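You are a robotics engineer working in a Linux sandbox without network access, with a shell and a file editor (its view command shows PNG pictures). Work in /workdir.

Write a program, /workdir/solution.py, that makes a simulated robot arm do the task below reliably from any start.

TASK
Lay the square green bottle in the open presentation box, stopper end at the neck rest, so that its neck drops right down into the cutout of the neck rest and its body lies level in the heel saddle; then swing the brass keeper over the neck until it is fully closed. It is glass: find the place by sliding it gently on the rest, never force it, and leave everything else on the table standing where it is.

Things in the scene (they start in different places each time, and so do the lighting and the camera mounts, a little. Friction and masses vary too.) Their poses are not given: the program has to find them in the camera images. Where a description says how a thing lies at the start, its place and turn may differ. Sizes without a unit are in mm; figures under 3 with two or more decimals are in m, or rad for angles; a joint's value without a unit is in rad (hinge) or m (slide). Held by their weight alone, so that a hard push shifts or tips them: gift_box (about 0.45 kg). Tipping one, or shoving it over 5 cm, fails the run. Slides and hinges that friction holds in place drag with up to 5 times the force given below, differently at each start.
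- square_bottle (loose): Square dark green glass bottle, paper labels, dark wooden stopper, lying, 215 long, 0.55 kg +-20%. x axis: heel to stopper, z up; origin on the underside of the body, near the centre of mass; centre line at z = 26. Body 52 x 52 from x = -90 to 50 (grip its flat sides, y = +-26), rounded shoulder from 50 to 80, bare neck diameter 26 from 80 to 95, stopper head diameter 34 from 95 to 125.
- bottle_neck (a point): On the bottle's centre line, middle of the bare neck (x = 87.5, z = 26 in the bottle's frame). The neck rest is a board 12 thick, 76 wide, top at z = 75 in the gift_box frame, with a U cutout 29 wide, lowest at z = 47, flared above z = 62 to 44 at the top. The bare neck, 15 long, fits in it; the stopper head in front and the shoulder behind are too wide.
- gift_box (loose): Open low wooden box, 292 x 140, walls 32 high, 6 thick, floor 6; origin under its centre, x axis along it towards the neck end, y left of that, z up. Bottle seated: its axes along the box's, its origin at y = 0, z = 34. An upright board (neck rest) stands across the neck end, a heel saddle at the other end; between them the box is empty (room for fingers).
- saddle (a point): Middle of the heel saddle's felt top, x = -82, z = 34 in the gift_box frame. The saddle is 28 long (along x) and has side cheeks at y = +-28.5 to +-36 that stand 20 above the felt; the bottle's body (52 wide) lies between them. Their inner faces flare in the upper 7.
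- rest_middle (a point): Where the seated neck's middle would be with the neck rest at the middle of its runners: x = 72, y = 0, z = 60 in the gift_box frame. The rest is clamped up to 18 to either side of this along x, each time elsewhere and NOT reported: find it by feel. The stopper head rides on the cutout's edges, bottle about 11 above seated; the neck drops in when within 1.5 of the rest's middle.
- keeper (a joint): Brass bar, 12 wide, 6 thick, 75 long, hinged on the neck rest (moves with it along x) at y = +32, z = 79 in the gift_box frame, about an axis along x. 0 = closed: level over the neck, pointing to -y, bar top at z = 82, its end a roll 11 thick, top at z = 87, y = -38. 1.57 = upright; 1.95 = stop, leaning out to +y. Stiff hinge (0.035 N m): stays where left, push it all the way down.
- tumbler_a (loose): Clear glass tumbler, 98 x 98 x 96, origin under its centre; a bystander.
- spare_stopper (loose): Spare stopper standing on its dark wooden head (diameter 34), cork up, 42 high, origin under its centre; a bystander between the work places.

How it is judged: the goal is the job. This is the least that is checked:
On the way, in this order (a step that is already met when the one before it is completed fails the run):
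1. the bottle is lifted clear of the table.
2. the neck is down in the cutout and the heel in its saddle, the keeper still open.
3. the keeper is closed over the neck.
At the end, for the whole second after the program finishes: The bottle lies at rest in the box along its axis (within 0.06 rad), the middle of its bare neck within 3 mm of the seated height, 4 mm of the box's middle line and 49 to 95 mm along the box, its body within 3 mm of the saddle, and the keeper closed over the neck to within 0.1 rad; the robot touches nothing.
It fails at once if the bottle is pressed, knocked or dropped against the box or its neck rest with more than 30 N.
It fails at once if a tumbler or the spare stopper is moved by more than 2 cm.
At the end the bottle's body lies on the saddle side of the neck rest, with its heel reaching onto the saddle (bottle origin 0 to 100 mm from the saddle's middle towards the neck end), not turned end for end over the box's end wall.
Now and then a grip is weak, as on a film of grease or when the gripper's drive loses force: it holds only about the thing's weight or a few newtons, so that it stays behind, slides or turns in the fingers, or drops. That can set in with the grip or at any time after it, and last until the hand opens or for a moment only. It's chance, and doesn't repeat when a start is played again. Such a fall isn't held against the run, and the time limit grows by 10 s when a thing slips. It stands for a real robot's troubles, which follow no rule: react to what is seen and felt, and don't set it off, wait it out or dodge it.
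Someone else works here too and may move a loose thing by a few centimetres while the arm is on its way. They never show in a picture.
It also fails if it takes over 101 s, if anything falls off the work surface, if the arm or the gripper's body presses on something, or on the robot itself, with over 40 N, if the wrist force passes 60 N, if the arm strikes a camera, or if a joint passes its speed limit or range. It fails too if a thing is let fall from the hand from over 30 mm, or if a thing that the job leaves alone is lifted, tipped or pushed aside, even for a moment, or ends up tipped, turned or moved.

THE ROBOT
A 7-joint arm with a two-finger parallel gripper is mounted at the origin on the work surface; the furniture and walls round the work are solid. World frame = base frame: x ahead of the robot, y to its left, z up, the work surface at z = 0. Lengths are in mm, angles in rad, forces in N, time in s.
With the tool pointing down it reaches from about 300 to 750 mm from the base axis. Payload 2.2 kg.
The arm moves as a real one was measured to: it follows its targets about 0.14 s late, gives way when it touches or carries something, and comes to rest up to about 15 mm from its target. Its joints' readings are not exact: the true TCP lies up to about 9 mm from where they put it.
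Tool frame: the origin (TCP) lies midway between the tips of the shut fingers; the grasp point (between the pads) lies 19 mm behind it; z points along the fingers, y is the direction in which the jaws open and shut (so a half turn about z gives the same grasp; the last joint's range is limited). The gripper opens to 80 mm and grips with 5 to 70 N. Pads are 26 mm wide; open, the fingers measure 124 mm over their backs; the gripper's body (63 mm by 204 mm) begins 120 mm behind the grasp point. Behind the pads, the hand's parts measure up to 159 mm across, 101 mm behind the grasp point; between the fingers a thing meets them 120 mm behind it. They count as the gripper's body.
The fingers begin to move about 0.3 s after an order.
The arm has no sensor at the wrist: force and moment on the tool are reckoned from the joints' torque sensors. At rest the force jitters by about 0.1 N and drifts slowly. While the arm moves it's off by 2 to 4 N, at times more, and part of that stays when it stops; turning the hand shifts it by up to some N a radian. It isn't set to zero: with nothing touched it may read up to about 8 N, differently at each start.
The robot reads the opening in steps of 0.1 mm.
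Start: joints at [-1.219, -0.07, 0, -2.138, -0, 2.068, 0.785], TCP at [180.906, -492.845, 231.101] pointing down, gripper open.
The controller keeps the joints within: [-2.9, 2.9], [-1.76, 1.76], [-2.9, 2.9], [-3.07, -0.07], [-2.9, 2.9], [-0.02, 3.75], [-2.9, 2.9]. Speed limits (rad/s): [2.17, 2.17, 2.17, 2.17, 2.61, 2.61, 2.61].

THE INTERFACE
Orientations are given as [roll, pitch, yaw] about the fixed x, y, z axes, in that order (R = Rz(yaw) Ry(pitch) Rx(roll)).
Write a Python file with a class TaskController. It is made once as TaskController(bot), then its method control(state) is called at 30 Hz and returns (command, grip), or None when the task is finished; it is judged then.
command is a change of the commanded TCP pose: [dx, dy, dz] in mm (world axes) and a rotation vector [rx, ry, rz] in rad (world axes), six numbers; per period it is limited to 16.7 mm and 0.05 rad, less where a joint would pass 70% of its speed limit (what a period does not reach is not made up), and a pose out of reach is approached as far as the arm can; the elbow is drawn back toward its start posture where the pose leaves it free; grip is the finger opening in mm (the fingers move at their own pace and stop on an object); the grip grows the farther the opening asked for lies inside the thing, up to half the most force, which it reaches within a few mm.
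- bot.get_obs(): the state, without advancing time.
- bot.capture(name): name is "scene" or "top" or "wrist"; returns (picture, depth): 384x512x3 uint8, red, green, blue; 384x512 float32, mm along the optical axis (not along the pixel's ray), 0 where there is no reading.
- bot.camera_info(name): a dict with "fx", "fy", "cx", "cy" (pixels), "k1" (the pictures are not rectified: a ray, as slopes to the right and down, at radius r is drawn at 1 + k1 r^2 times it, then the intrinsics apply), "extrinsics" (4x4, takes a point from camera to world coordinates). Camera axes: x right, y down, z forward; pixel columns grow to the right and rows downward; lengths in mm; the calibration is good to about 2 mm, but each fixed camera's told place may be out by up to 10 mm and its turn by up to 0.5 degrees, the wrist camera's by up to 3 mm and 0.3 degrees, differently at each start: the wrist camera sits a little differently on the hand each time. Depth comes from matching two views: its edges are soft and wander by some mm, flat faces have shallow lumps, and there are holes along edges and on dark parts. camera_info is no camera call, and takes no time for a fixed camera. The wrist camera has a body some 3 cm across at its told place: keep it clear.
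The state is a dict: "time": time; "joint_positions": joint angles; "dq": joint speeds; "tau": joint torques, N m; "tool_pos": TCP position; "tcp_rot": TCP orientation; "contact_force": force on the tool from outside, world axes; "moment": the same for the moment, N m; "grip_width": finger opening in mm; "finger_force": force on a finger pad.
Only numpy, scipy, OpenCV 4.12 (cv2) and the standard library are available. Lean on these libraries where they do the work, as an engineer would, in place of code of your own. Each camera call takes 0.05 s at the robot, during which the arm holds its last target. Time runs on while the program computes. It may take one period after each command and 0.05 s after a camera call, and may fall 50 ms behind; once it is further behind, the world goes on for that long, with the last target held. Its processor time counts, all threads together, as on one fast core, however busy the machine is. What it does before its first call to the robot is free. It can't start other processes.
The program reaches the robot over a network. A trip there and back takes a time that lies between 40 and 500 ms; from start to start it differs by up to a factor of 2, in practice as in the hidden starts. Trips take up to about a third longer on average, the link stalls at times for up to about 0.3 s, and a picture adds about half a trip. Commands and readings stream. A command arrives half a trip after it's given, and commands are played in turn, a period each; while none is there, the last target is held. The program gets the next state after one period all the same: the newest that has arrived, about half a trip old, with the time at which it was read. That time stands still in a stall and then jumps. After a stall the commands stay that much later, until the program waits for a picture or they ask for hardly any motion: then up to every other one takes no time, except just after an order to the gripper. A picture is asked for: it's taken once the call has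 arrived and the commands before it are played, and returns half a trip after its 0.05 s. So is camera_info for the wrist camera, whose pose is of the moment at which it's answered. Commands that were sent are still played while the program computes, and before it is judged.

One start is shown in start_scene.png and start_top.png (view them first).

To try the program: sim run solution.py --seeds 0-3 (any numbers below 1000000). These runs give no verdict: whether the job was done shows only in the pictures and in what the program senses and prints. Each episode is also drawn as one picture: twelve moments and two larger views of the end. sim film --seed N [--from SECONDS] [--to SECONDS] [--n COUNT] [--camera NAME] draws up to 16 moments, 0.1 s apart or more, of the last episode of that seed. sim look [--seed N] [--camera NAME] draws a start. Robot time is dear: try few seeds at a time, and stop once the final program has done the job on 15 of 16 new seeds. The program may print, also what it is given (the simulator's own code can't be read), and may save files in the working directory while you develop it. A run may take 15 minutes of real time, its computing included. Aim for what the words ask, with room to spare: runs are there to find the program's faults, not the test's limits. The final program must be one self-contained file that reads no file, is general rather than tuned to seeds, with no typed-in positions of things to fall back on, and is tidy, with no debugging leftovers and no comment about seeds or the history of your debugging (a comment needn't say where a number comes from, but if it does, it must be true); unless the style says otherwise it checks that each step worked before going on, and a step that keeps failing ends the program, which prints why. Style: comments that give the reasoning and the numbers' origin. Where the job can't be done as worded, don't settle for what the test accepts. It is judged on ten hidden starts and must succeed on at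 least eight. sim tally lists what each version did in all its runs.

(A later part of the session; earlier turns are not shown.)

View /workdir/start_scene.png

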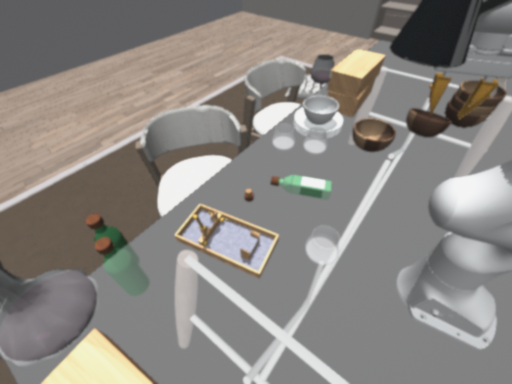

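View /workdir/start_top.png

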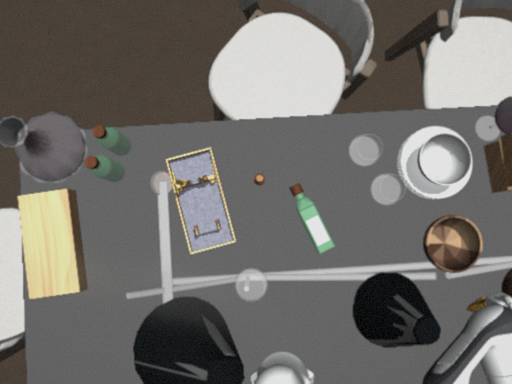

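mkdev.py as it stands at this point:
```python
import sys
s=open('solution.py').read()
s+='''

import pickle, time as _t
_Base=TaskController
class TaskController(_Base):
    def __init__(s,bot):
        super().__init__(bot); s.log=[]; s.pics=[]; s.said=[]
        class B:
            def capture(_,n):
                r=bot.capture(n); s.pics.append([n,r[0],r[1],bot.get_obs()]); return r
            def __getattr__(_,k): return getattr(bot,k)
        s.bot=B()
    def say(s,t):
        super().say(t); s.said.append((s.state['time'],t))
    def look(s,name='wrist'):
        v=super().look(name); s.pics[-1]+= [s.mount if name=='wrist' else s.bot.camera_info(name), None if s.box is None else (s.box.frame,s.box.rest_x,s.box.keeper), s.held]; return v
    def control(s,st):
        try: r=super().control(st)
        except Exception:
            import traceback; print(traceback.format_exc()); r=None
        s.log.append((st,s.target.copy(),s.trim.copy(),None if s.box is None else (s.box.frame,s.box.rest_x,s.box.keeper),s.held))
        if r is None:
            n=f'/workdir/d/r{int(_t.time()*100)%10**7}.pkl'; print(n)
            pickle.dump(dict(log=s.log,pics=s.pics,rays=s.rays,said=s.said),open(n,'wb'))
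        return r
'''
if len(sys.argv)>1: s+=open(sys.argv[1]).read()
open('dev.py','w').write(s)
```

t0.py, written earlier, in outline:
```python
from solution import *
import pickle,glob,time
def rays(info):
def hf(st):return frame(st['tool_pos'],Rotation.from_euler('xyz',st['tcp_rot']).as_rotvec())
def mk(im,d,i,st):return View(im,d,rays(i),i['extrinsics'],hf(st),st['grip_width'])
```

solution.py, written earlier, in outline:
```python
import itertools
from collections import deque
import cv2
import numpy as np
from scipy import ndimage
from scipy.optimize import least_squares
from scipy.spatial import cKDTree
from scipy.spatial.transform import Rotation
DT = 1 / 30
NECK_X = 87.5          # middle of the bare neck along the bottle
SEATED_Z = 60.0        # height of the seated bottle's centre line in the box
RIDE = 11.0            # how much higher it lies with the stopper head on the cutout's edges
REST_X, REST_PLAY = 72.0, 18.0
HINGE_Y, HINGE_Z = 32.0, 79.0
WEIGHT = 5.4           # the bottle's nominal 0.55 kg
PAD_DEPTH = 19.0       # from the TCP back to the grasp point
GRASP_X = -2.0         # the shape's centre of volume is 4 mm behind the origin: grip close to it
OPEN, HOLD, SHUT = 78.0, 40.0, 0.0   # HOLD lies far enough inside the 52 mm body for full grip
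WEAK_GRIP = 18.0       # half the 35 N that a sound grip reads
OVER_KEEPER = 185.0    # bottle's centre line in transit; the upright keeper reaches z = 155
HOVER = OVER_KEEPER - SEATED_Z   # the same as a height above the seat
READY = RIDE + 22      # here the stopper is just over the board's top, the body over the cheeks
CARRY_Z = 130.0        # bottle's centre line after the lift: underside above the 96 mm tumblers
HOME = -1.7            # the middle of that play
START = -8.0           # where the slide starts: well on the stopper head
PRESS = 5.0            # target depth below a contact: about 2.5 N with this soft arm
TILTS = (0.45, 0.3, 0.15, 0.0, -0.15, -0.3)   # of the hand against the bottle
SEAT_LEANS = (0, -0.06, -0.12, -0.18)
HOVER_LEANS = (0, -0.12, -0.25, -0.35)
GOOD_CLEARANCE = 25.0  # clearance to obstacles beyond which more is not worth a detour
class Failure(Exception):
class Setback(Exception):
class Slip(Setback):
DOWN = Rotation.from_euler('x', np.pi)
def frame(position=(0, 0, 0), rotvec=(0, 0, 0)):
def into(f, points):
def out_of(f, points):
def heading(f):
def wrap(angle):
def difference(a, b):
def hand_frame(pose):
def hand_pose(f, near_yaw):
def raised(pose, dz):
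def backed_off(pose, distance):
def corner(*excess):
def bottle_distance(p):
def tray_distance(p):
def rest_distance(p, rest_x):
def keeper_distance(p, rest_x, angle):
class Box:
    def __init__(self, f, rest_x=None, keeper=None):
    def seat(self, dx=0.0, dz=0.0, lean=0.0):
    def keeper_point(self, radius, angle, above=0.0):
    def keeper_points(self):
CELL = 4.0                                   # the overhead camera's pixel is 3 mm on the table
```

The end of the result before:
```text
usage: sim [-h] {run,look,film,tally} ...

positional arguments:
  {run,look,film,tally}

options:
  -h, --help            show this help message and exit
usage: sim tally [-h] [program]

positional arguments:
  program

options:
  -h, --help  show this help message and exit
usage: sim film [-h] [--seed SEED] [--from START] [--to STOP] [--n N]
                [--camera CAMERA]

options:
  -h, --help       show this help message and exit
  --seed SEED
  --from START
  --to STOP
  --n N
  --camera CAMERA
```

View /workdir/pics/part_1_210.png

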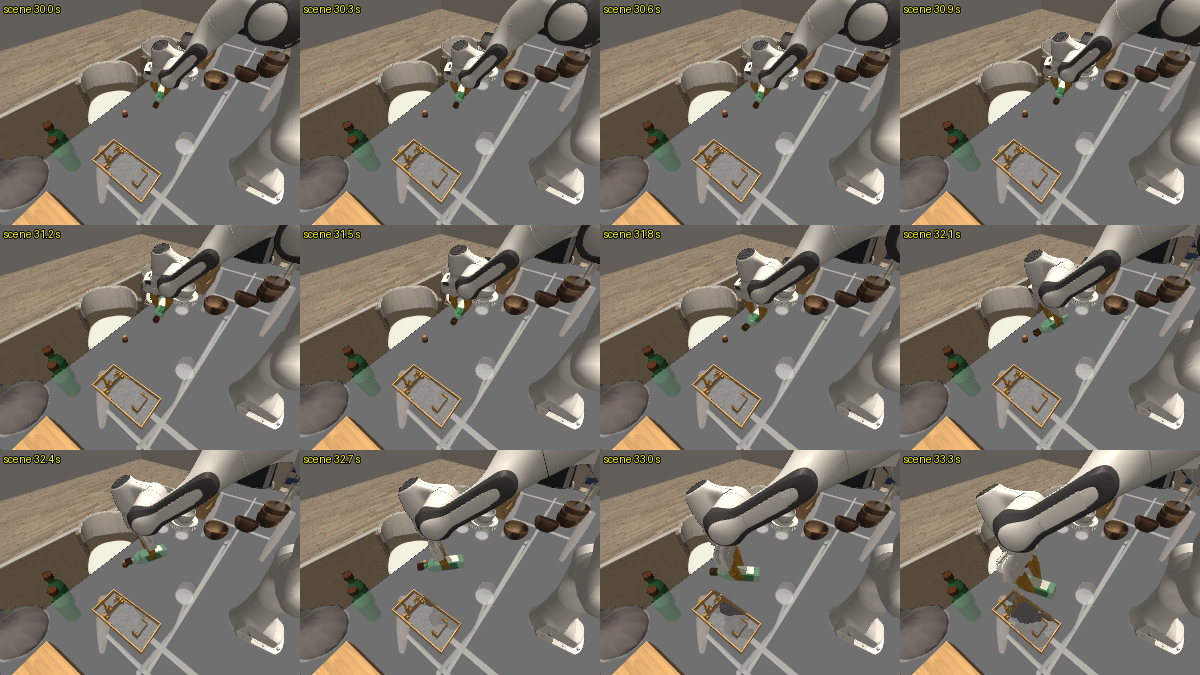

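```bash
cd /workdir && for s in $(seq 200 215); do for c in top scene; do p=$(sim film --seed $s --from 0 --to 200 --n 2 --camera $c | grep -o '/work.*png'); cp $p d/e_${c}_$s.png; done; done; python3 -c "
import cv2,numpy as np
for c in('top','scene'):
  T=[]
  for s in range(200,216):
    im=cv2.imread(f'd/e_{c}_{s}.png');h,w=im.shape[:2]
    if s==200:print(im.shape)
    tw=round(h*4/3);a,b=im[:,:tw],im[:,tw:2*tw]
    d=np.clip(cv2.absdiff(a,b).astype(int)*6,0,255).astype('uint8');d=cv2.resize(cv2.addWeighted(d,1,a,.2,0),(480,360));cv2.putText(d,str(s),(5,40),0,1,(0,255,255),2);T.append(d)
  cv2.imwrite(f'm_{c}.png',np.vstack([np.hstack(T[i:i+4]) for i in range(0,16,4)]))"
```

View /workdir/m_top.png

```text
(450, 1200, 3)
(450, 1200, 3)
```

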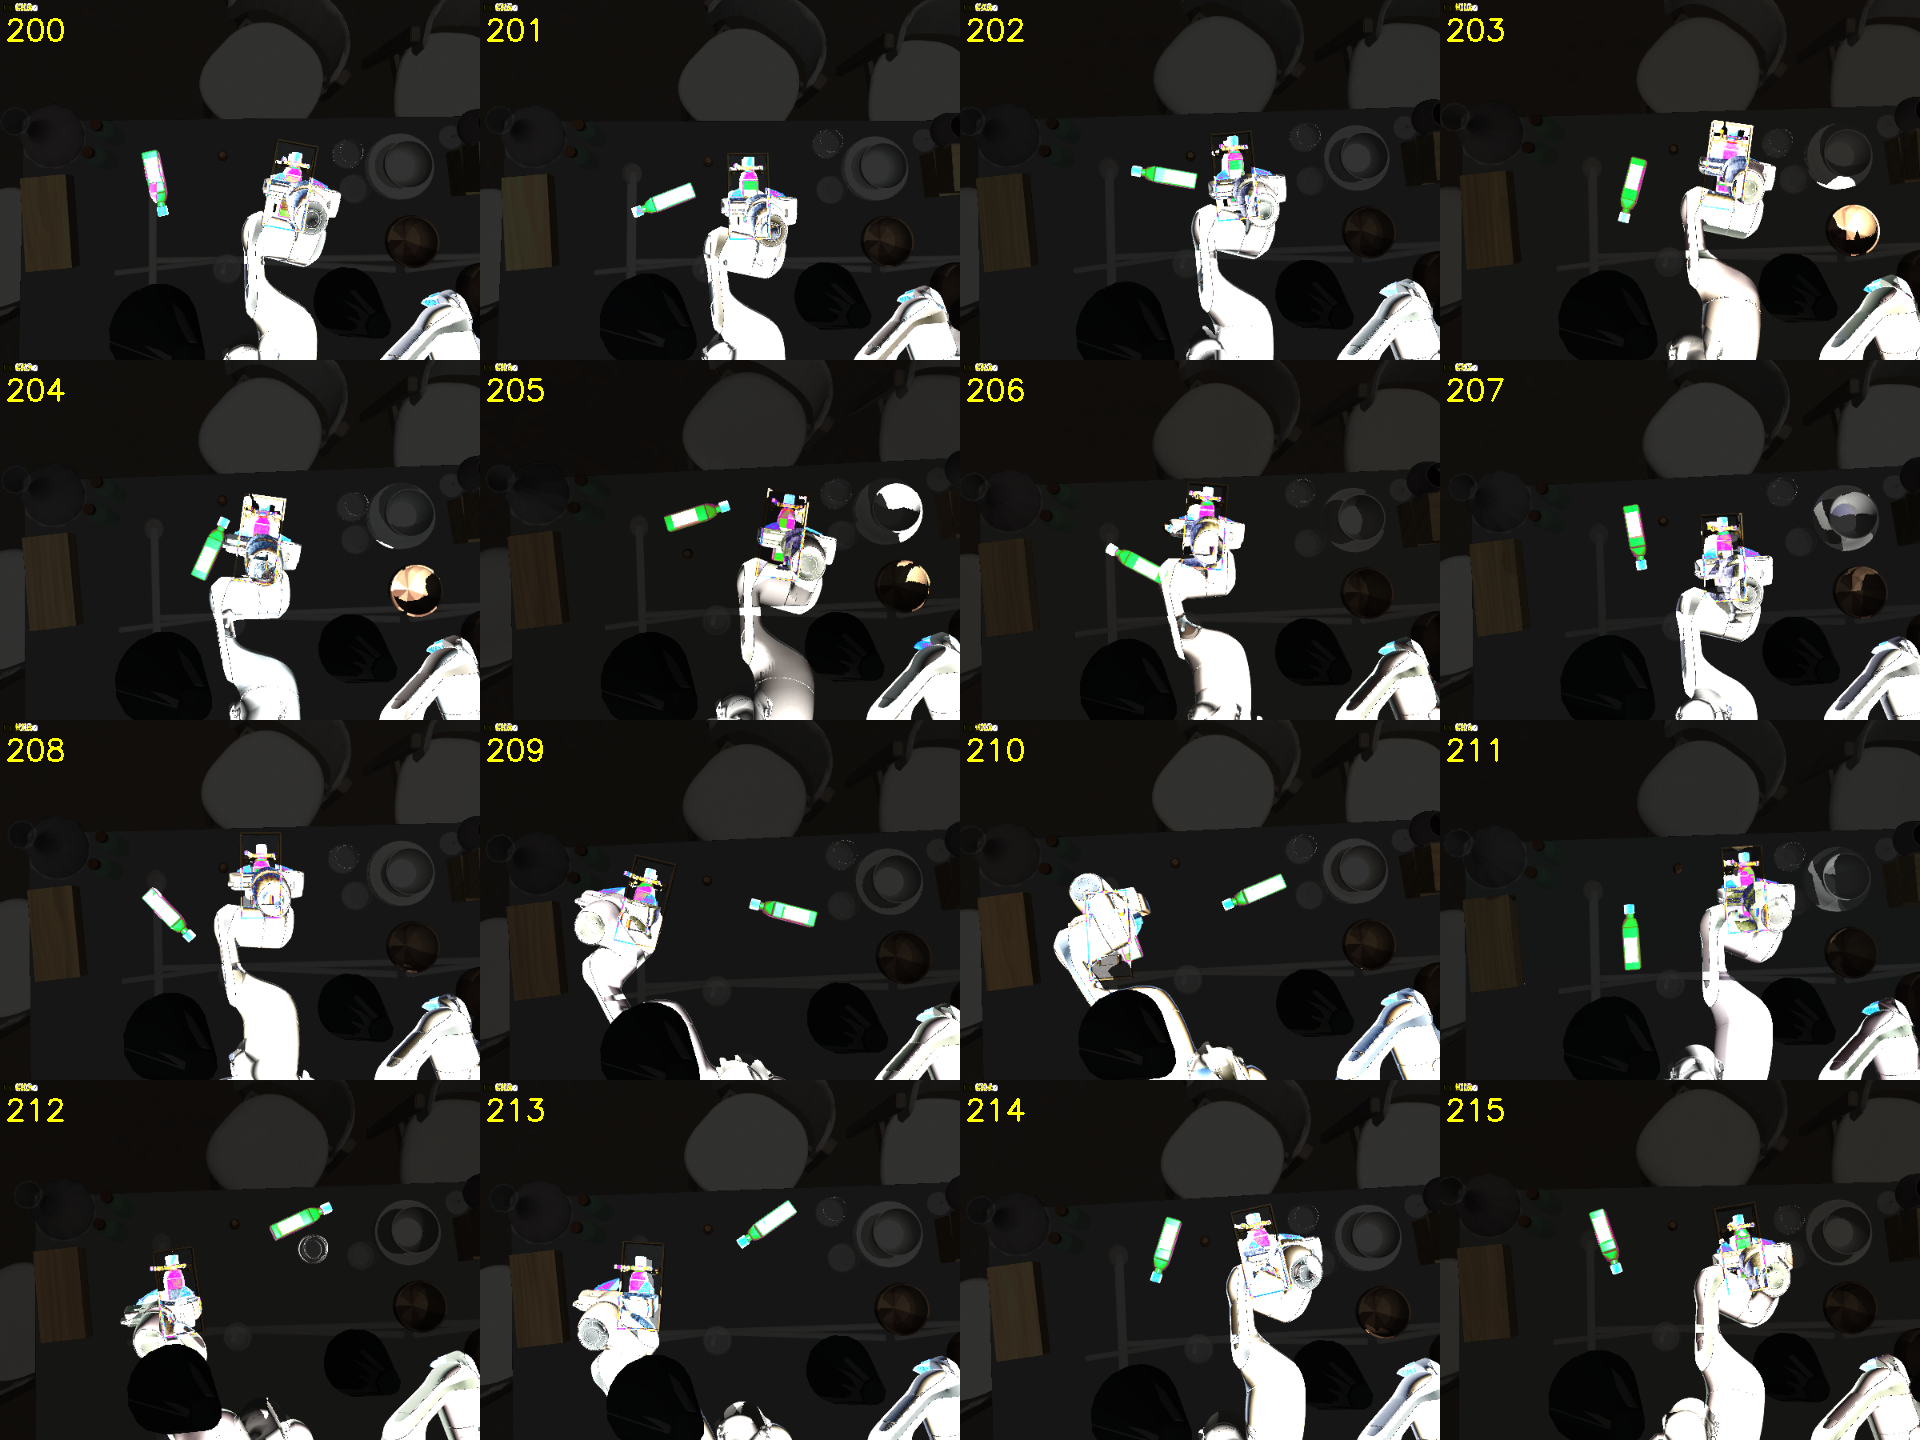

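```bash
cd /workdir && python3 mkdev.py x2.py && rm -f d/live*; sim run dev.py --seeds 212,210 > o.txt 2>&1; cat o.txt; ls d/live*; sim film --seed 212 --from 12 --to 23 --n 12 --camera wrist
```

```text
seed 212: ran (52.29 s, 2.19 s of it while the program computed)
  peaks (forces smoothed over 0.04 s; joint_speed as a share of its limit): {'wrist_N': 9.76, 'joint_speed': 0.53}
  printed:
    [ 19.7 s] the bottle is lifted
    [ 39.4 s] the bottle is seated
    [ 50.7 s] done: the bottle is seated and the keeper closed
    /workdir/d/r2658200.pkl
seed 210: stopped at 45.94 s: the arm or the gripper's body pressed on something with over 40 N (arm forearm on chandelier_1_c10) (45.94 s, 3.17 s of it while the program computed)
  peaks (forces smoothed over 0.04 s; joint_speed as a share of its limit): {'wrist_N': 6.28, 'joint_speed': 0.47}; upsets: ['square_bottle was moved 23 mm at 11.4 s']
  printed:
    [ 17.7 s] no square grip is possible here: shifting the bottle first
    [ 30.2 s] laying the bottle in: the bottle has slid 31 mm and 0.02 rad in the fingers
    [ 42.7 s] the bottle is lifted
seed 210 drawn, picture: /workdir/pics/film_70_210.png
seed 212 drawn, picture: /workdir/pics/film_70_212.png
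2 run
d/live2652679.pkl
d/live2652680.pkl
picture: /workdir/pics/part_34_212.png
```

View /workdir/pics/part_34_212.png

```bash
cd /workdir && sim tally | tail -1; cat > an35.py <<'EOF'
from t0 import *
import solution as S,sys
np.set_printoptions(linewidth=220,suppress=True,precision=2)
def load(f):
    L=[];fh=open(f,'rb')
    while True:
        try:L.append(pickle.load(fh))
        except Exception:return L
if __name__=='__main__':
 for f in glob.glob('d/live*'):
    L=load(f)
    if L[-1][0]['time']>48: continue
    pickle.dump(L,open('d/hit210.pkl','wb'))
    for s,tg,*_ in L[-22:]:
        q=np.array([s['joint_positions']]);fr=forward(q)
        r=s['tau'][0]+np.cross(s['tool_pos']/1000,s['contact_force'])[2]+s['moment'][2]
        print('%.1f'%s['time'],tg,'q',q[0],'gap %.0f plan %.0f'%(lamp_gap(q)[0],arm_clearance(tg[None])[0]),'r %.1f'%r,'tau',s['tau'][:4],'elbow',fr[3][0,:3,3].round(),'wrist',fr[4][0,:3,3].round())
EOF
python3 an35.py; cat > an36.py <<'EOF'
from t0 import *
import solution as S,sys
np.set_printoptions(linewidth=220,suppress=True,precision=2)
D=pickle.load(open(sys.argv[1],'rb'))
def view(p):
    cam=hf(p[3])@p[4] if p[0]=='wrist' else np.array(p[4]['extrinsics'])
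    v=View(p[1],p[2],D['rays'][p[0]],cam,hf(p[3]),p[3]['grip_width'])
    if p[0]!='wrist': v.level()
    return v
v=view(D['pics'][0]);b=spot_bottle(v);box=spot_box(v);cl=standing_things(v,box,b);print(sh(b))
ims=[]
for k,p in enumerate(D['pics'][:6]):
    if k==1: continue
    v=view(p);bb=b if k==0 else refine_bottle(v,b)
    if bb is None: bb=b
    st=standing_things(v,box,bb);im=np.zeros((400,400,3),'uint8')
    P=v.points[v.points[:,2]>10];ij=(b[:2,3]-P[:,:2]+200).astype(int);m=((ij>=0)&(ij<400)).all(1)
    im[ij[m,0],ij[m,1]]=cv2.applyColorMap(np.clip(P[m,2]*2,0,255).astype('uint8'),cv2.COLORMAP_JET)[:,0]
    for q in st:
        i,j=(b[:2,3]-q[:2]+200).astype(int);cv2.circle(im,(int(j),int(i)),1,(255,255,255),-1)
    for s,tg,*_ in D['log']:
        if abs(s['time']-p[3]['time'])<.02 and k:
            for c in np.c_[out_of(hf(s),finger_spheres(s['grip_width'])[:,:3]),finger_spheres(0)[:,3]]:
                i,j=(b[:2,3]-c[:2]+200).astype(int);cv2.circle(im,(int(j),int(i)),int(c[3]),(255,0,255),1)
    ims.append(np.vstack([im,cv2.resize(p[1][...,::-1],(400,300))]));print(k,p[3]['time'],hand_pose(hf(p[3]),0))
cv2.imwrite('m.png',np.hstack(ims))
EOF
python3 an36.py d/r2658200.pkl
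```

View /workdir/m.png

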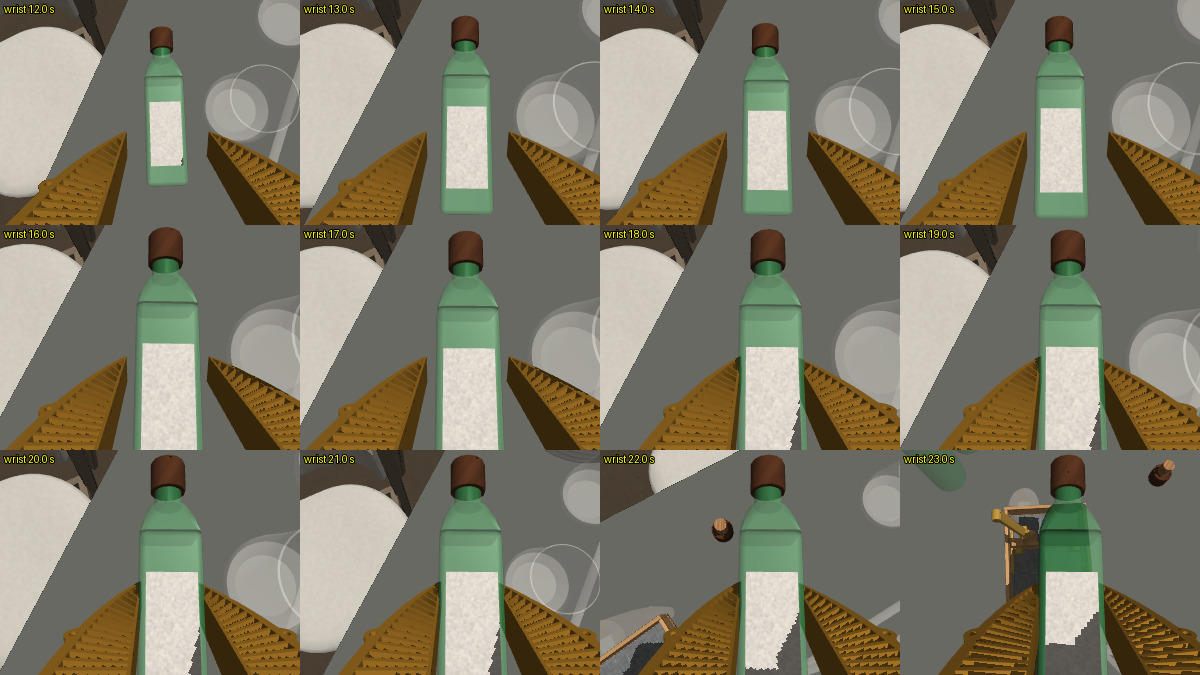

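```text
version 24, dev.py: 2 runs, on seeds 210,212; peak wrist force 10 N, highest fall 0 mm, largest shift of a thing to be left alone 2 mm
43.7 [ 587.87 -110.01  120.58    1.84   -0.     -0.3 ] q [-0.    0.22 -0.15 -2.12 -0.38  2.47 -1.05] gap 45 plan 42 r -0.6 tau [  1.89 -37.73   2.13  22.84] elbow [149. -13. 623.] wrist [478. -70. 416.]
43.9 [579.2  -89.18 122.84   1.76  -0.    -0.3 ] q [-0.    0.22 -0.15 -2.12 -0.38  2.46 -1.02] gap 45 plan 40 r 1.6 tau [  5.42 -38.75   4.05  21.74] elbow [149. -12. 623.] wrist [478. -66. 416.]
43.9 [570.34 -67.89 125.16   1.67  -0.    -0.3 ] q [ 0.01  0.22 -0.14 -2.12 -0.38  2.45 -0.97] gap 44 plan 38 r 2.3 tau [  4.45 -40.74   2.97  22.57] elbow [149. -10. 623.] wrist [479. -59. 415.]
44.0 [561.29 -46.14 127.53   1.59   0.    -0.3 ] q [ 0.03  0.22 -0.13 -2.13 -0.39  2.42 -0.88] gap 43 plan 37 r 2.0 tau [  4.97 -41.59   3.66  23.47] elbow [148.  -7. 624.] wrist [479. -44. 416.]
44.1 [552.12 -24.1  129.93   1.5    0.    -0.3 ] q [ 0.04  0.21 -0.12 -2.13 -0.39  2.39 -0.81] gap 42 plan 36 r 1.5 tau [  5.27 -41.31   4.14  23.32] elbow [147.  -4. 625.] wrist [479. -33. 417.]
44.2 [542.95  -2.05 132.32   1.41   0.    -0.3 ] q [ 0.09  0.2  -0.09 -2.13 -0.39  2.32 -0.64] gap 40 plan 36 r 0.3 tau [  2.48 -39.92   1.86  23.33] elbow [142.   5. 627.] wrist [479.   1. 425.]
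44.3 [533.77  20.   134.72   1.33   0.    -0.3 ] q [ 0.12  0.18 -0.08 -2.13 -0.39  2.28 -0.55] gap 38 plan 34 r -0.7 tau [  0.56 -38.85   0.26  22.86] elbow [138.  10. 629.] wrist [477.  20. 431.]
44.5 [524.6   42.05 137.12   1.24   0.    -0.3 ] q [ 0.14  0.17 -0.07 -2.13 -0.39  2.23 -0.44] gap 37 plan 32 r 0.1 tau [  1.84 -38.18   1.54  24.03] elbow [134.  14. 630.] wrist [475.  39. 436.]
44.5 [515.42  64.09 139.52   1.15   0.    -0.29] q [ 0.17  0.16 -0.05 -2.13 -0.37  2.19 -0.34] gap 36 plan 31 r 0.6 tau [  2.31 -38.15   1.9   25.43] elbow [131.  18. 631.] wrist [473.  56. 441.]
44.6 [506.25  86.14 141.92   1.07   0.    -0.29] q [ 0.19  0.16 -0.04 -2.11 -0.34  2.14 -0.25] gap 34 plan 30 r 1.0 tau [  2.49 -37.8    2.06  24.69] elbow [130.  21. 632.] wrist [473.  71. 446.]
44.7 [497.07 108.19 144.32   0.98   0.    -0.29] q [ 0.21  0.16 -0.03 -2.1  -0.31  2.1  -0.16] gap 32 plan 29 r 1.0 tau [  2.71 -37.67   2.41  24.48] elbow [130.  25. 632.] wrist [473.  87. 452.]
44.8 [487.9  130.23 146.72   0.89   0.    -0.29] q [ 0.23  0.16 -0.01 -2.08 -0.28  2.06 -0.06] gap 30 plan 28 r 0.8 tau [  1.66 -36.44   1.46  24.6 ] elbow [129.  29. 632.] wrist [472. 105. 457.]
44.9 [478.73 152.28 149.12   0.81   0.    -0.29] q [ 0.26  0.16  0.   -2.07 -0.25  2.02  0.05] gap 28 plan 27 r 0.6 tau [  1.23 -35.16   1.14  24.34] elbow [128.  34. 632.] wrist [471. 124. 463.]
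45.0 [469.55 174.33 151.52   0.72   0.    -0.29] q [ 0.28  0.16  0.01 -2.05 -0.22  1.98  0.16] gap 27 plan 26 r 0.6 tau [  0.9  -35.5    0.88  24.52] elbow [128.  38. 631.] wrist [469. 141. 467.]
45.1 [460.38 196.38 153.91   0.63   0.    -0.29] q [ 0.3   0.17  0.02 -2.03 -0.19  1.95  0.26] gap 26 plan 26 r 0.7 tau [  1.25 -35.95   1.27  24.96] elbow [128.  42. 631.] wrist [467. 157. 470.]
45.2 [451.2  218.42 156.31   0.55   0.    -0.29] q [ 0.33  0.17  0.03 -2.02 -0.16  1.93  0.36] gap 26 plan 25 r 0.8 tau [  1.51 -36.21   1.67  24.75] elbow [128.  46. 630.] wrist [465. 174. 474.]
45.4 [442.03 240.47 158.71   0.46   0.01  -0.29] q [ 0.35  0.18  0.04 -2.   -0.12  1.9   0.46] gap 25 plan 24 r 0.8 tau [  0.45 -36.42   0.66  25.16] elbow [127.  50. 629.] wrist [462. 189. 477.]
45.4 [432.85 262.52 161.11   0.37   0.01  -0.28] q [ 0.37  0.18  0.05 -1.99 -0.09  1.89  0.56] gap 24 plan 24 r 1.0 tau [  1.24 -36.67   1.52  24.99] elbow [127.  54. 629.] wrist [459. 202. 480.]
45.5 [423.68 284.56 163.51   0.28   0.01  -0.28] q [ 0.39  0.18  0.06 -1.98 -0.06  1.88  0.65] gap 24 plan 23 r 0.9 tau [  0.32 -37.15   0.7   25.46] elbow [127.  57. 629.] wrist [455. 215. 482.]
45.6 [414.53 306.56 165.9    0.2    0.01  -0.28] q [ 0.41  0.19  0.06 -1.97 -0.03  1.87  0.75] gap 23 plan 23 r 1.0 tau [  0.87 -36.95   1.26  25.32] elbow [126.  61. 628.] wrist [451. 229. 485.]
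45.7 [407.08 324.46 167.85   0.13   0.01  -0.28] q [ 0.43  0.19  0.07 -1.96  0.    1.86  0.85] gap 23 plan 22 r 2.9 tau [  1.56 -37.56   1.58  25.84] elbow [125.  64. 628.] wrist [446. 242. 487.]
45.8 [430.31 292.84 162.59   0.34   0.    -0.29] q [ 0.44  0.19  0.08 -1.96  0.04  1.86  0.95] gap 23 plan 27 r 5.6 tau [  5.66 -37.29   4.77  26.31] elbow [124.  66. 628.] wrist [441. 250. 487.]
[ 660.   -116.     28.74    0.      0.03   -1.15]
0 0.2167 [ 180.89 -492.8   231.28   -1.22   -0.      0.  ]
2 11.5583 [646.29 -79.75 114.18  -1.15  -0.     0.42]
3 14.2083 [648.82 -94.2   67.97  -1.11   0.01   0.45]
4 19.7083 [ 658.36 -113.68   33.     -1.11    0.      0.45]
5 23.6417 [406.54 279.21 163.42   0.14  -0.01   0.45]
```

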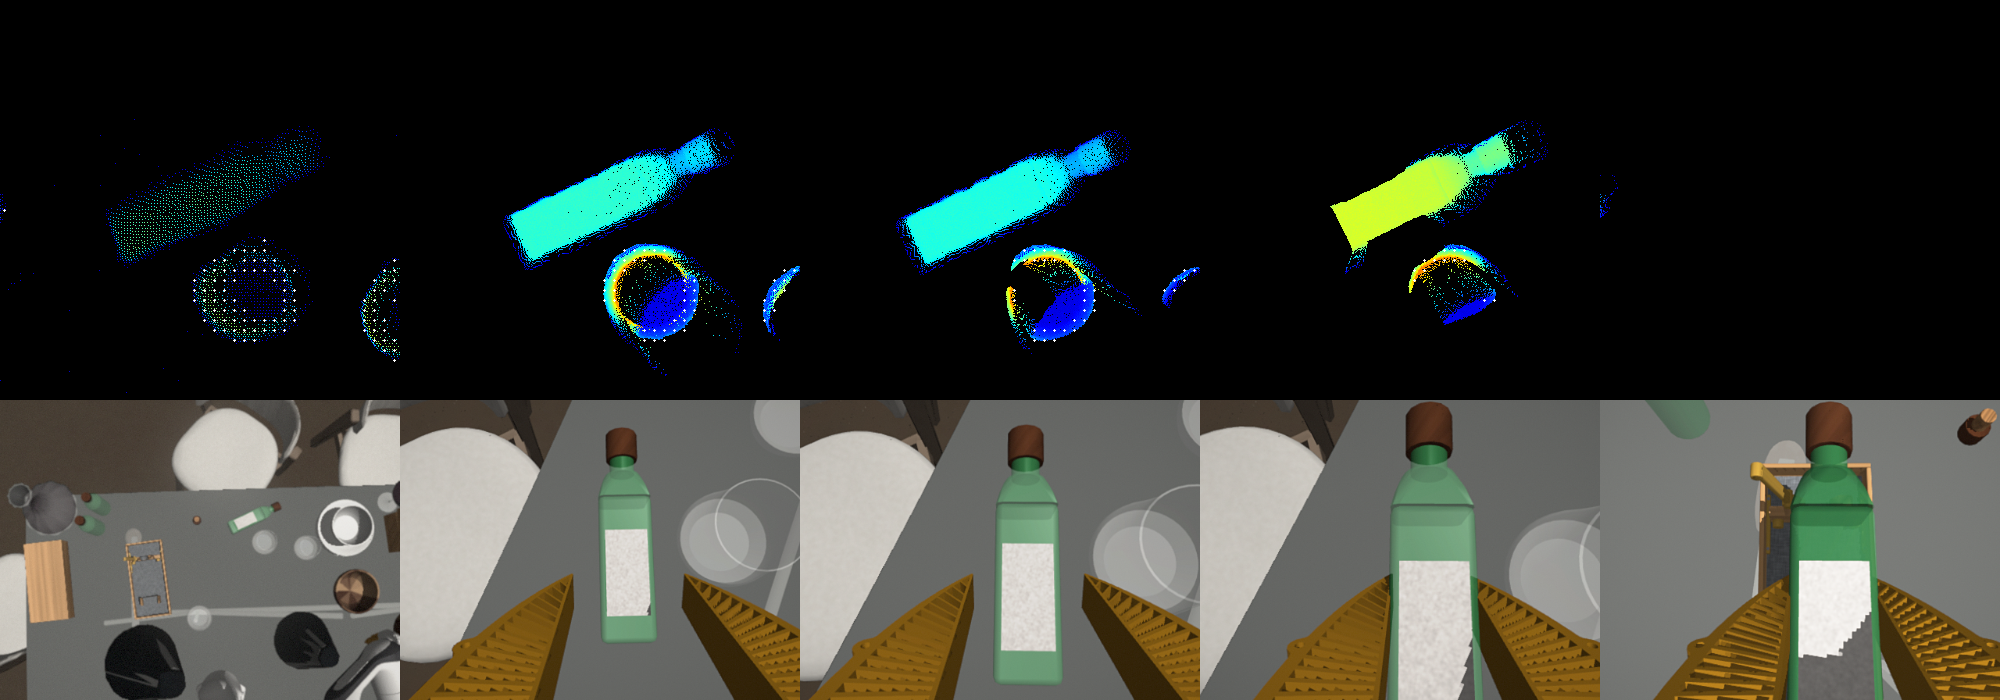

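```bash
cd /workdir && cat > an37.py <<'EOF'
exec(open('an36.py').read().split("ims=[]")[0])
v=view(D['pics'][2]);bb=refine_bottle(v,b);P=into(bb,v.points);m=(P[:,1]<-40)&(P[:,1]>-170)&(abs(P[:,0])<80)&(v.points[:,2]>18)
Q=P[m];z=v.points[m,2]
for lo in range(20,110,10):
    k=(z>lo)&(z<=lo+10)
    if k.sum()>30:
        r=least_squares(lambda c:np.hypot(*(Q[k,:2]-c[:2]).T)-c[2],[0,-95,45],loss='cauchy').x;print(lo,k.sum(),r,'area',v.area[m][k].sum().round())
st=standing_things(v,box,bb);print(np.bincount((st[np.linalg.norm(st-bb[:3,3],axis=1)<170][:,2]/10).astype(int)))
print(np.bincount((cl[np.linalg.norm(cl-bb[:3,3],axis=1)<170][:,2]/10).astype(int)))
for s,tg,*_ in D['log'][::4]:
    if 14<s['time']<18.2: print('%.1f'%s['time'],into(bb,s['tool_pos']),s['grip_width'],s['contact_force'])
c=TaskController(None);c.box=Box(*D['log'][400][3]);c.clutter=cl;c.round_bottle=st
print(c.tilt_penalties())
for t in TILTS:
    p=grasp_pose(bb,t);Pp=np.array([p,raised(p,25),backed_off(p,60)]);print(t,sphere_clearance(Pp,np.r_[HAND_SPHERES,finger_spheres(OPEN)],c.obstacles(True)),arm_clearance(Pp))
# finger outline from the wrist camera
p=D['pics'][2];cam=p[4];pts=out_of(cam,D['rays']['wrist'].reshape(-1,3)*p[2].reshape(-1,1))[p[2].ravel()>0]
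for z0 in range(0,-110,-10):
    k=(pts[:,2]<z0)&(pts[:,2]>z0-10)&(abs(pts[:,0])<40)
    for sgn in(-1,1):
        kk=k&(pts[:,1]*sgn>0)
        if kk.sum()>20: print(z0,sgn,np.percentile(abs(pts[kk,1]),[2,98]),np.percentile(pts[kk,0],[50,98]))
EOF
python3 an37.py d/r2658200.pkl
```

```bash
cd /workdir && cat > an38.py <<'EOF'
from t0 import *
import solution as S,os
np.set_printoptions(linewidth=220,suppress=True,precision=2)
L=pickle.load(open('d/hit210.pkl','rb'));qh=np.array([l[0]['joint_positions'] for l in L[-5:]])
def parts(q,lamp):
    fr=forward(q);out={}
    x,y,rz,rr=lamp
    for k,s in ARM_SPHERES.items():
        c=placed(fr[k],s);o=np.hypot(c[...,0]-x,c[...,1]-y)-rr;up=c[...,2]-rz
        d=np.where((o>0)&(up<.35*o),np.hypot(o,up),np.maximum((o+.35*up)/np.hypot(1,.35),-up))-s[:,3];out[k]=(d,c)
    return out
o=parts(qh,LAMPS[1])
for k,(d,c) in o.items(): j=d[-2].argmin();print(k,j,d[:,j],c[-2,j])
# closest approaches to the left lamp without a hit
S.LAMPS[:]=[LAMPS[1]]
rows=[]
for f in sorted(glob.glob('d/r*.pkl'),key=os.path.getmtime)[-70:]:
    try:Lg=pickle.load(open(f,'rb'))['log']
    except Exception: continue
    q=np.array([l[0]['joint_positions'] for l in Lg]);g=S.lamp_gap(q);o=parts(q,S.LAMPS[0])
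    r=np.array([s['tau'][0]+np.cross(s['tool_pos']/1000,s['contact_force'])[2]+s['moment'][2] for s,*_ in Lg])
    i=g.argmin();k=min(o,key=lambda k:o[k][0][i].min());j=o[k][0][i].argmin()
    i4=o[4][0].min(1).argmin();i3=o[3][0].min(1).argmin()
    rows.append((g.min(),f,k,j,o[k][1][i,j],'per link',[round(o[k][0].min()) for k in o],'r',abs(r[g<g.min()+5]).max().round(1),q[i]))
for r in sorted(rows,key=lambda r:r[0])[:22]:print('%.0f'%r[0],*r[1:])
# lamp from the top camera
D=pickle.load(open('d/r2658200.pkl','rb'));p=D['pics'][0];cam=np.array(p[4]['extrinsics']);print(cam[:3,3])
pts=out_of(cam,D['rays']['top'].reshape(-1,3)*p[2].reshape(-1,1))[p[2].ravel()>0];k=(pts[:,2]>500)&(pts[:,1]>0)
for lo in range(640,1000,20):
    kk=k&(pts[:,2]>lo)&(pts[:,2]<lo+20)
    if kk.sum()>5: print(lo,kk.sum(),np.percentile(np.hypot(pts[kk,0]-232,pts[kk,1]-154),[10,50,90]),pts[kk,:2].mean(0))
EOF
python3 an38.py
```

```text
[ 660.   -116.     28.74    0.      0.03   -1.15]
20 1899 [   7.77 -100.93   45.67] area 1156.0
30 1417 [   8.02 -101.95   47.15] area 800.0
40 1602 [   7.79 -101.82   45.33] area 829.0
50 1811 [   7.81 -102.01   42.78] area 872.0
60 1892 [   7.91 -102.37   40.66] area 847.0
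70 1905 [   7.72 -102.32   38.69] area 787.0
80 2187 [   7.89 -102.16   37.35] area 834.0
90 1251 [   8.29 -102.13   36.81] area 446.0
[ 0  0 12 11 13 16 17 15 14 12]
[ 0  0 22 26 26 13 20  6]
14.3 [-22.94   1.86  40.34] 77.972 [ 0.12 -2.96 -0.55]
14.5 [-22.46   1.56  40.39] 77.972 [-0.23 -3.02 -0.24]
14.6 [-21.78   1.1   40.45] 77.972 [-1.77 -1.7  -0.05]
14.7 [-20.84  -0.11  40.08] 77.972 [-0.84 -1.83 -1.66]
14.9 [-19.91  -2.21  37.36] 77.972 [-0.22 -1.64 -0.04]
15.0 [-19.01  -4.56  30.68] 77.972 [-0.1  -3.04  0.08]
15.1 [-17.07  -5.86  20.94] 77.972 [-0.62 -2.03 -0.13]
15.3 [-13.39  -6.21  10.7 ] 77.972 [-2.69 -0.3  -1.1 ]
15.4 [-9.18 -6.3   1.91] 77.972 [-2.03 -0.76 -1.92]
15.5 [-5.41 -5.37 -5.69] 77.972 [-0.94 -1.59  0.09]
15.7 [ -3.03  -4.05 -10.43] 77.972 [-0.26 -1.56  0.97]
15.8 [ -1.28  -2.87 -13.62] 77.972 [ 0.39  0.14 -1.24]
15.9 [ -1.57  -2.49 -14.45] 77.972 [-0.27 -1.78 -1.84]
16.1 [ -2.04  -2.41 -14.88] 77.972 [-0.29 -2.69 -1.34]
16.1 [ -1.93  -2.5  -14.88] 77.972 [-0.32 -2.88 -0.89]
16.1 [ -1.93  -2.5  -14.88] 77.972 [-0.32 -2.88 -0.89]
16.4 [ -0.92  -2.09 -14.06] 77.972 [-1.09 -1.01 -2.66]
16.6 [ -0.96  -2.1  -14.08] 77.972 [-1.16 -0.9  -2.7 ]
16.7 [ -0.52  -2.14 -13.89] 77.972 [-0.65 -0.85 -1.12]
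16.8 [  0.07  -2.06 -13.75] 77.972 [-0.13 -0.74 -2.15]
17.0 [  1.26  -1.64 -13.95] 77.972 [ 0.06 -0.86 -0.19]
17.1 [  2.22  -1.13 -14.29] 77.972 [ 1.04 -0.17 -0.34]
17.2 [  2.26  -0.8  -14.58] 77.972 [ 2.13 -1.48  0.14]
17.4 [  1.28  -0.69 -15.62] 77.972 [ 0.84 -3.22 -0.55]
17.5 [  1.05  -0.63 -16.13] 75.851 [-0.09 -2.88 -1.55]
17.7 [  1.08   0.21 -15.82] 64.74100000000001 [-1.6  -2.09 -1.24]
17.8 [  0.85   0.84 -15.5 ] 51.51 [-2.32 -5.77 -2.86]
17.9 [  0.82   0.77 -15.51] 50.298 [-0.52 -3.69 -2.28]
18.1 [  0.83   0.8  -15.51] 50.298 [-0.54 -2.97 -2.03]
[1.2  0.   2.55 9.87 9.67 6.02]
0.45 [ 3.44  7.49 18.89] [29.58 35.05 52.73]
0.3 [ 1.95  7.13 15.89] [15.1 22.4 40.2]
0.15 [ 0.96  6.75 15.13] [-0.8   7.3  23.14]
0.0 [ 1.32  6.15 15.07] [-19.5  -11.35   0.36]
-0.15 [ 2.74  5.55 15.07] [-42.14 -34.4  -28.74]
-0.3 [ 1.92  4.96 14.58] [-65.18 -61.97 -64.09]
0 -1 [38.37 67.38] [5.16 7.86]
0 1 [38.26 82.31] [0.25 8.31]
-10 -1 [38.29 70.75] [5.72 8.22]
-10 1 [38.33 85.45] [3.51 8.73]
-20 -1 [38.58 71.34] [5.91 8.74]
-20 1 [38.34 76.63] [4.12 8.62]
-30 -1 [38.8  70.98] [6.47 8.6 ]
-30 1 [38.04 67.82] [4.71 8.93]
-40 -1 [38.93 79.79] [6.57 8.8 ]
-40 1 [38.3  68.94] [5.15 8.87]
-50 -1 [38.87 73.33] [7.18 9.01]
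-50 1 [37.99 66.82] [6.19 9.06]
-60 -1 [38.58 75.73] [7.45 9.02]
-60 1 [38.12 68.03] [6.55 9.03]
-70 -1 [38.47 79.33] [7.6  9.04]
-70 1 [38.32 67.14] [7.07 9.3 ]
-80 -1 [38.54 76.96] [7.77 9.09]
-80 1 [38.13 61.15] [7.2  9.48]
-90 -1 [38.86 75.59] [8.01 9.33]
-90 1 [37.91 54.43] [7.59 9.52]
-100 -1 [39.02 76.39] [8.22 9.47]
-100 1 [38.1 49.7] [8.26 9.76]
```

```text
2 7 [37.81 38.34 38.94 39.55 39.93] [ 98.28 112.11 628.6 ]
3 8 [24.34 23.79 23.22 22.8  23.  ] [230.66 121.71 647.2 ]
4 0 [31.2  30.62 30.02 29.57 29.77] [233.83 123.47 645.43]
5 0 [219.84 217.35 214.91 213.06 212.92] [440.89 250.89 487.02]
9 d/r2658200.pkl 3 8 [151.85 110.95 660.62] per link [34, 9, 16, 169] r 0.9 [ 0.75 -0.05 -0.11 -2.3  -0.12  2.39  1.36]
12 d/r2597761.pkl 3 8 [159.22 106.39 658.5 ] per link [34, 12, 19, 168] r 1.8 [ 0.65 -0.04 -0.05 -2.3  -0.16  2.42  1.45]
12 d/r2427338.pkl 3 8 [163.43 105.55 658.37] per link [37, 12, 19, 169] r 1.2 [ 0.63 -0.03 -0.06 -2.28 -0.15  2.4   1.48]
12 d/r2542972.pkl 3 8 [204.58  25.7  661.18] per link [34, 12, 18, 172] r 1.2 [ 0.05  0.01  0.08 -2.2   0.02  2.28  0.66]
12 d/r2492092.pkl 3 8 [156.99  68.08 657.63] per link [37, 12, 20, 172] r 0.8 [-0.28 -0.13  0.56 -2.4  -0.27  2.44  1.33]
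14 d/r2426045.pkl 3 8 [187.04  71.05 656.49] per link [35, 14, 21, 171] r 1.3 [ 0.42 -0.01 -0.05 -2.27 -0.14  2.43  1.37]
14 d/r2561778.pkl 3 8 [213.97  27.64 658.31] per link [34, 14, 20, 170] r 2.0 [ 0.23  0.04 -0.11 -2.17 -0.06  2.05  0.39]
14 d/r2409316.pkl 3 8 [195.14  57.45 655.95] per link [34, 14, 21, 171] r 1.4 [ 0.26 -0.    0.03 -2.26 -0.09  2.43  1.13]
14 d/r2435283.pkl 3 8 [186.96 103.77 655.6 ] per link [36, 14, 21, 173] r 1.3 [ 0.51  0.03  0.   -2.2  -0.06  2.11  0.53]
15 d/r2438472.pkl 3 8 [143.32  72.95 655.32] per link [36, 15, 22, 170] r 1.7 [ 0.39 -0.14  0.07 -2.46 -0.25  2.56  1.53]
16 d/r2437792.pkl 3 8 [178.17  81.37 654.35] per link [36, 16, 23, 172] r 1.3 [ 0.23 -0.03  0.19 -2.31 -0.09  2.43  1.17]
16 d/r2427121.pkl 3 8 [153.   112.3  654.19] per link [36, 16, 23, 170] r 2.7 [ 0.3  -0.05  0.31 -2.34 -0.31  2.51  1.73]
16 d/r2582764.pkl 3 8 [147.35  72.85 653.93] per link [36, 16, 24, 170] r 1.7 [ 0.14 -0.13  0.26 -2.46 -0.2   2.59  1.38]
16 d/r2511332.pkl 3 8 [203.73   7.6  664.56] per link [34, 16, 23, 172] r 2.2 [-0.09  0.    0.13 -2.18 -0.08  2.02  0.81]
17 d/r2411624.pkl 3 8 [157.37  62.55 653.34] per link [35, 17, 24, 171] r 1.3 [ 0.12 -0.11  0.21 -2.44 -0.2   2.6   1.35]
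17 d/r2442720.pkl 3 8 [152.73  71.31 653.03] per link [34, 17, 24, 171] r 1.8 [ 0.17 -0.11  0.22 -2.45 -0.19  2.59  1.37]
17 d/r2581148.pkl 3 8 [152.59  66.16 653.15] per link [34, 17, 24, 170] r 1.4 [ 0.18 -0.12  0.19 -2.46 -0.16  2.61  1.27]
17 d/r2409612.pkl 3 8 [152.5   68.   652.98] per link [34, 17, 24, 171] r 1.3 [ 0.18 -0.12  0.19 -2.45 -0.15  2.62  1.24]
18 d/r2531280.pkl 3 8 [171.66  52.18 652.69] per link [36, 18, 25, 172] r 1.3 [ 0.16 -0.08  0.12 -2.4  -0.07  2.37  0.42]
18 d/r2479439.pkl 3 8 [212.19   6.26 662.97] per link [34, 18, 24, 171] r 2.1 [-0.09  0.03  0.13 -2.14 -0.07  2.    0.81]
18 d/r2433439.pkl 3 8 [199.28  43.1  651.87] per link [34, 18, 25, 171] r 1.3 [ 0.08 -0.    0.13 -2.29 -0.05  2.45  0.97]
18 d/r2551006.pkl 3 8 [162.18  51.84 652.76] per link [34, 18, 25, 171] r 1.0 [ 0.11 -0.11  0.16 -2.44 -0.18  2.62  1.27]
[ 436.26   54.65 1479.32]
680 15 [ 82.97  95.1  107.33] [294.88 183.39]
700 37 [ 83.61 103.81 112.82] [304.19 189.9 ]
720 106 [ 81.37  99.69 110.58] [306.65 181.26]
740 289 [ 80.99 101.62 107.65] [312.92 180.64]
760 770 [ 69.44  95.33 103.89] [295.89 197.35]
780 1140 [54.37 83.75 92.45] [283.85 194.08]
800 851 [36.73 74.39 82.57] [284.61 177.24]
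820 849 [25.19 61.79 76.78] [281.51 162.29]
840 744 [18.92 52.59 74.3 ] [277.06 145.63]
860 1419 [31.63 56.27 71.3 ] [272.59 122.34]
880 144 [35.42 41.09 51.01] [261.94 124.94]
```

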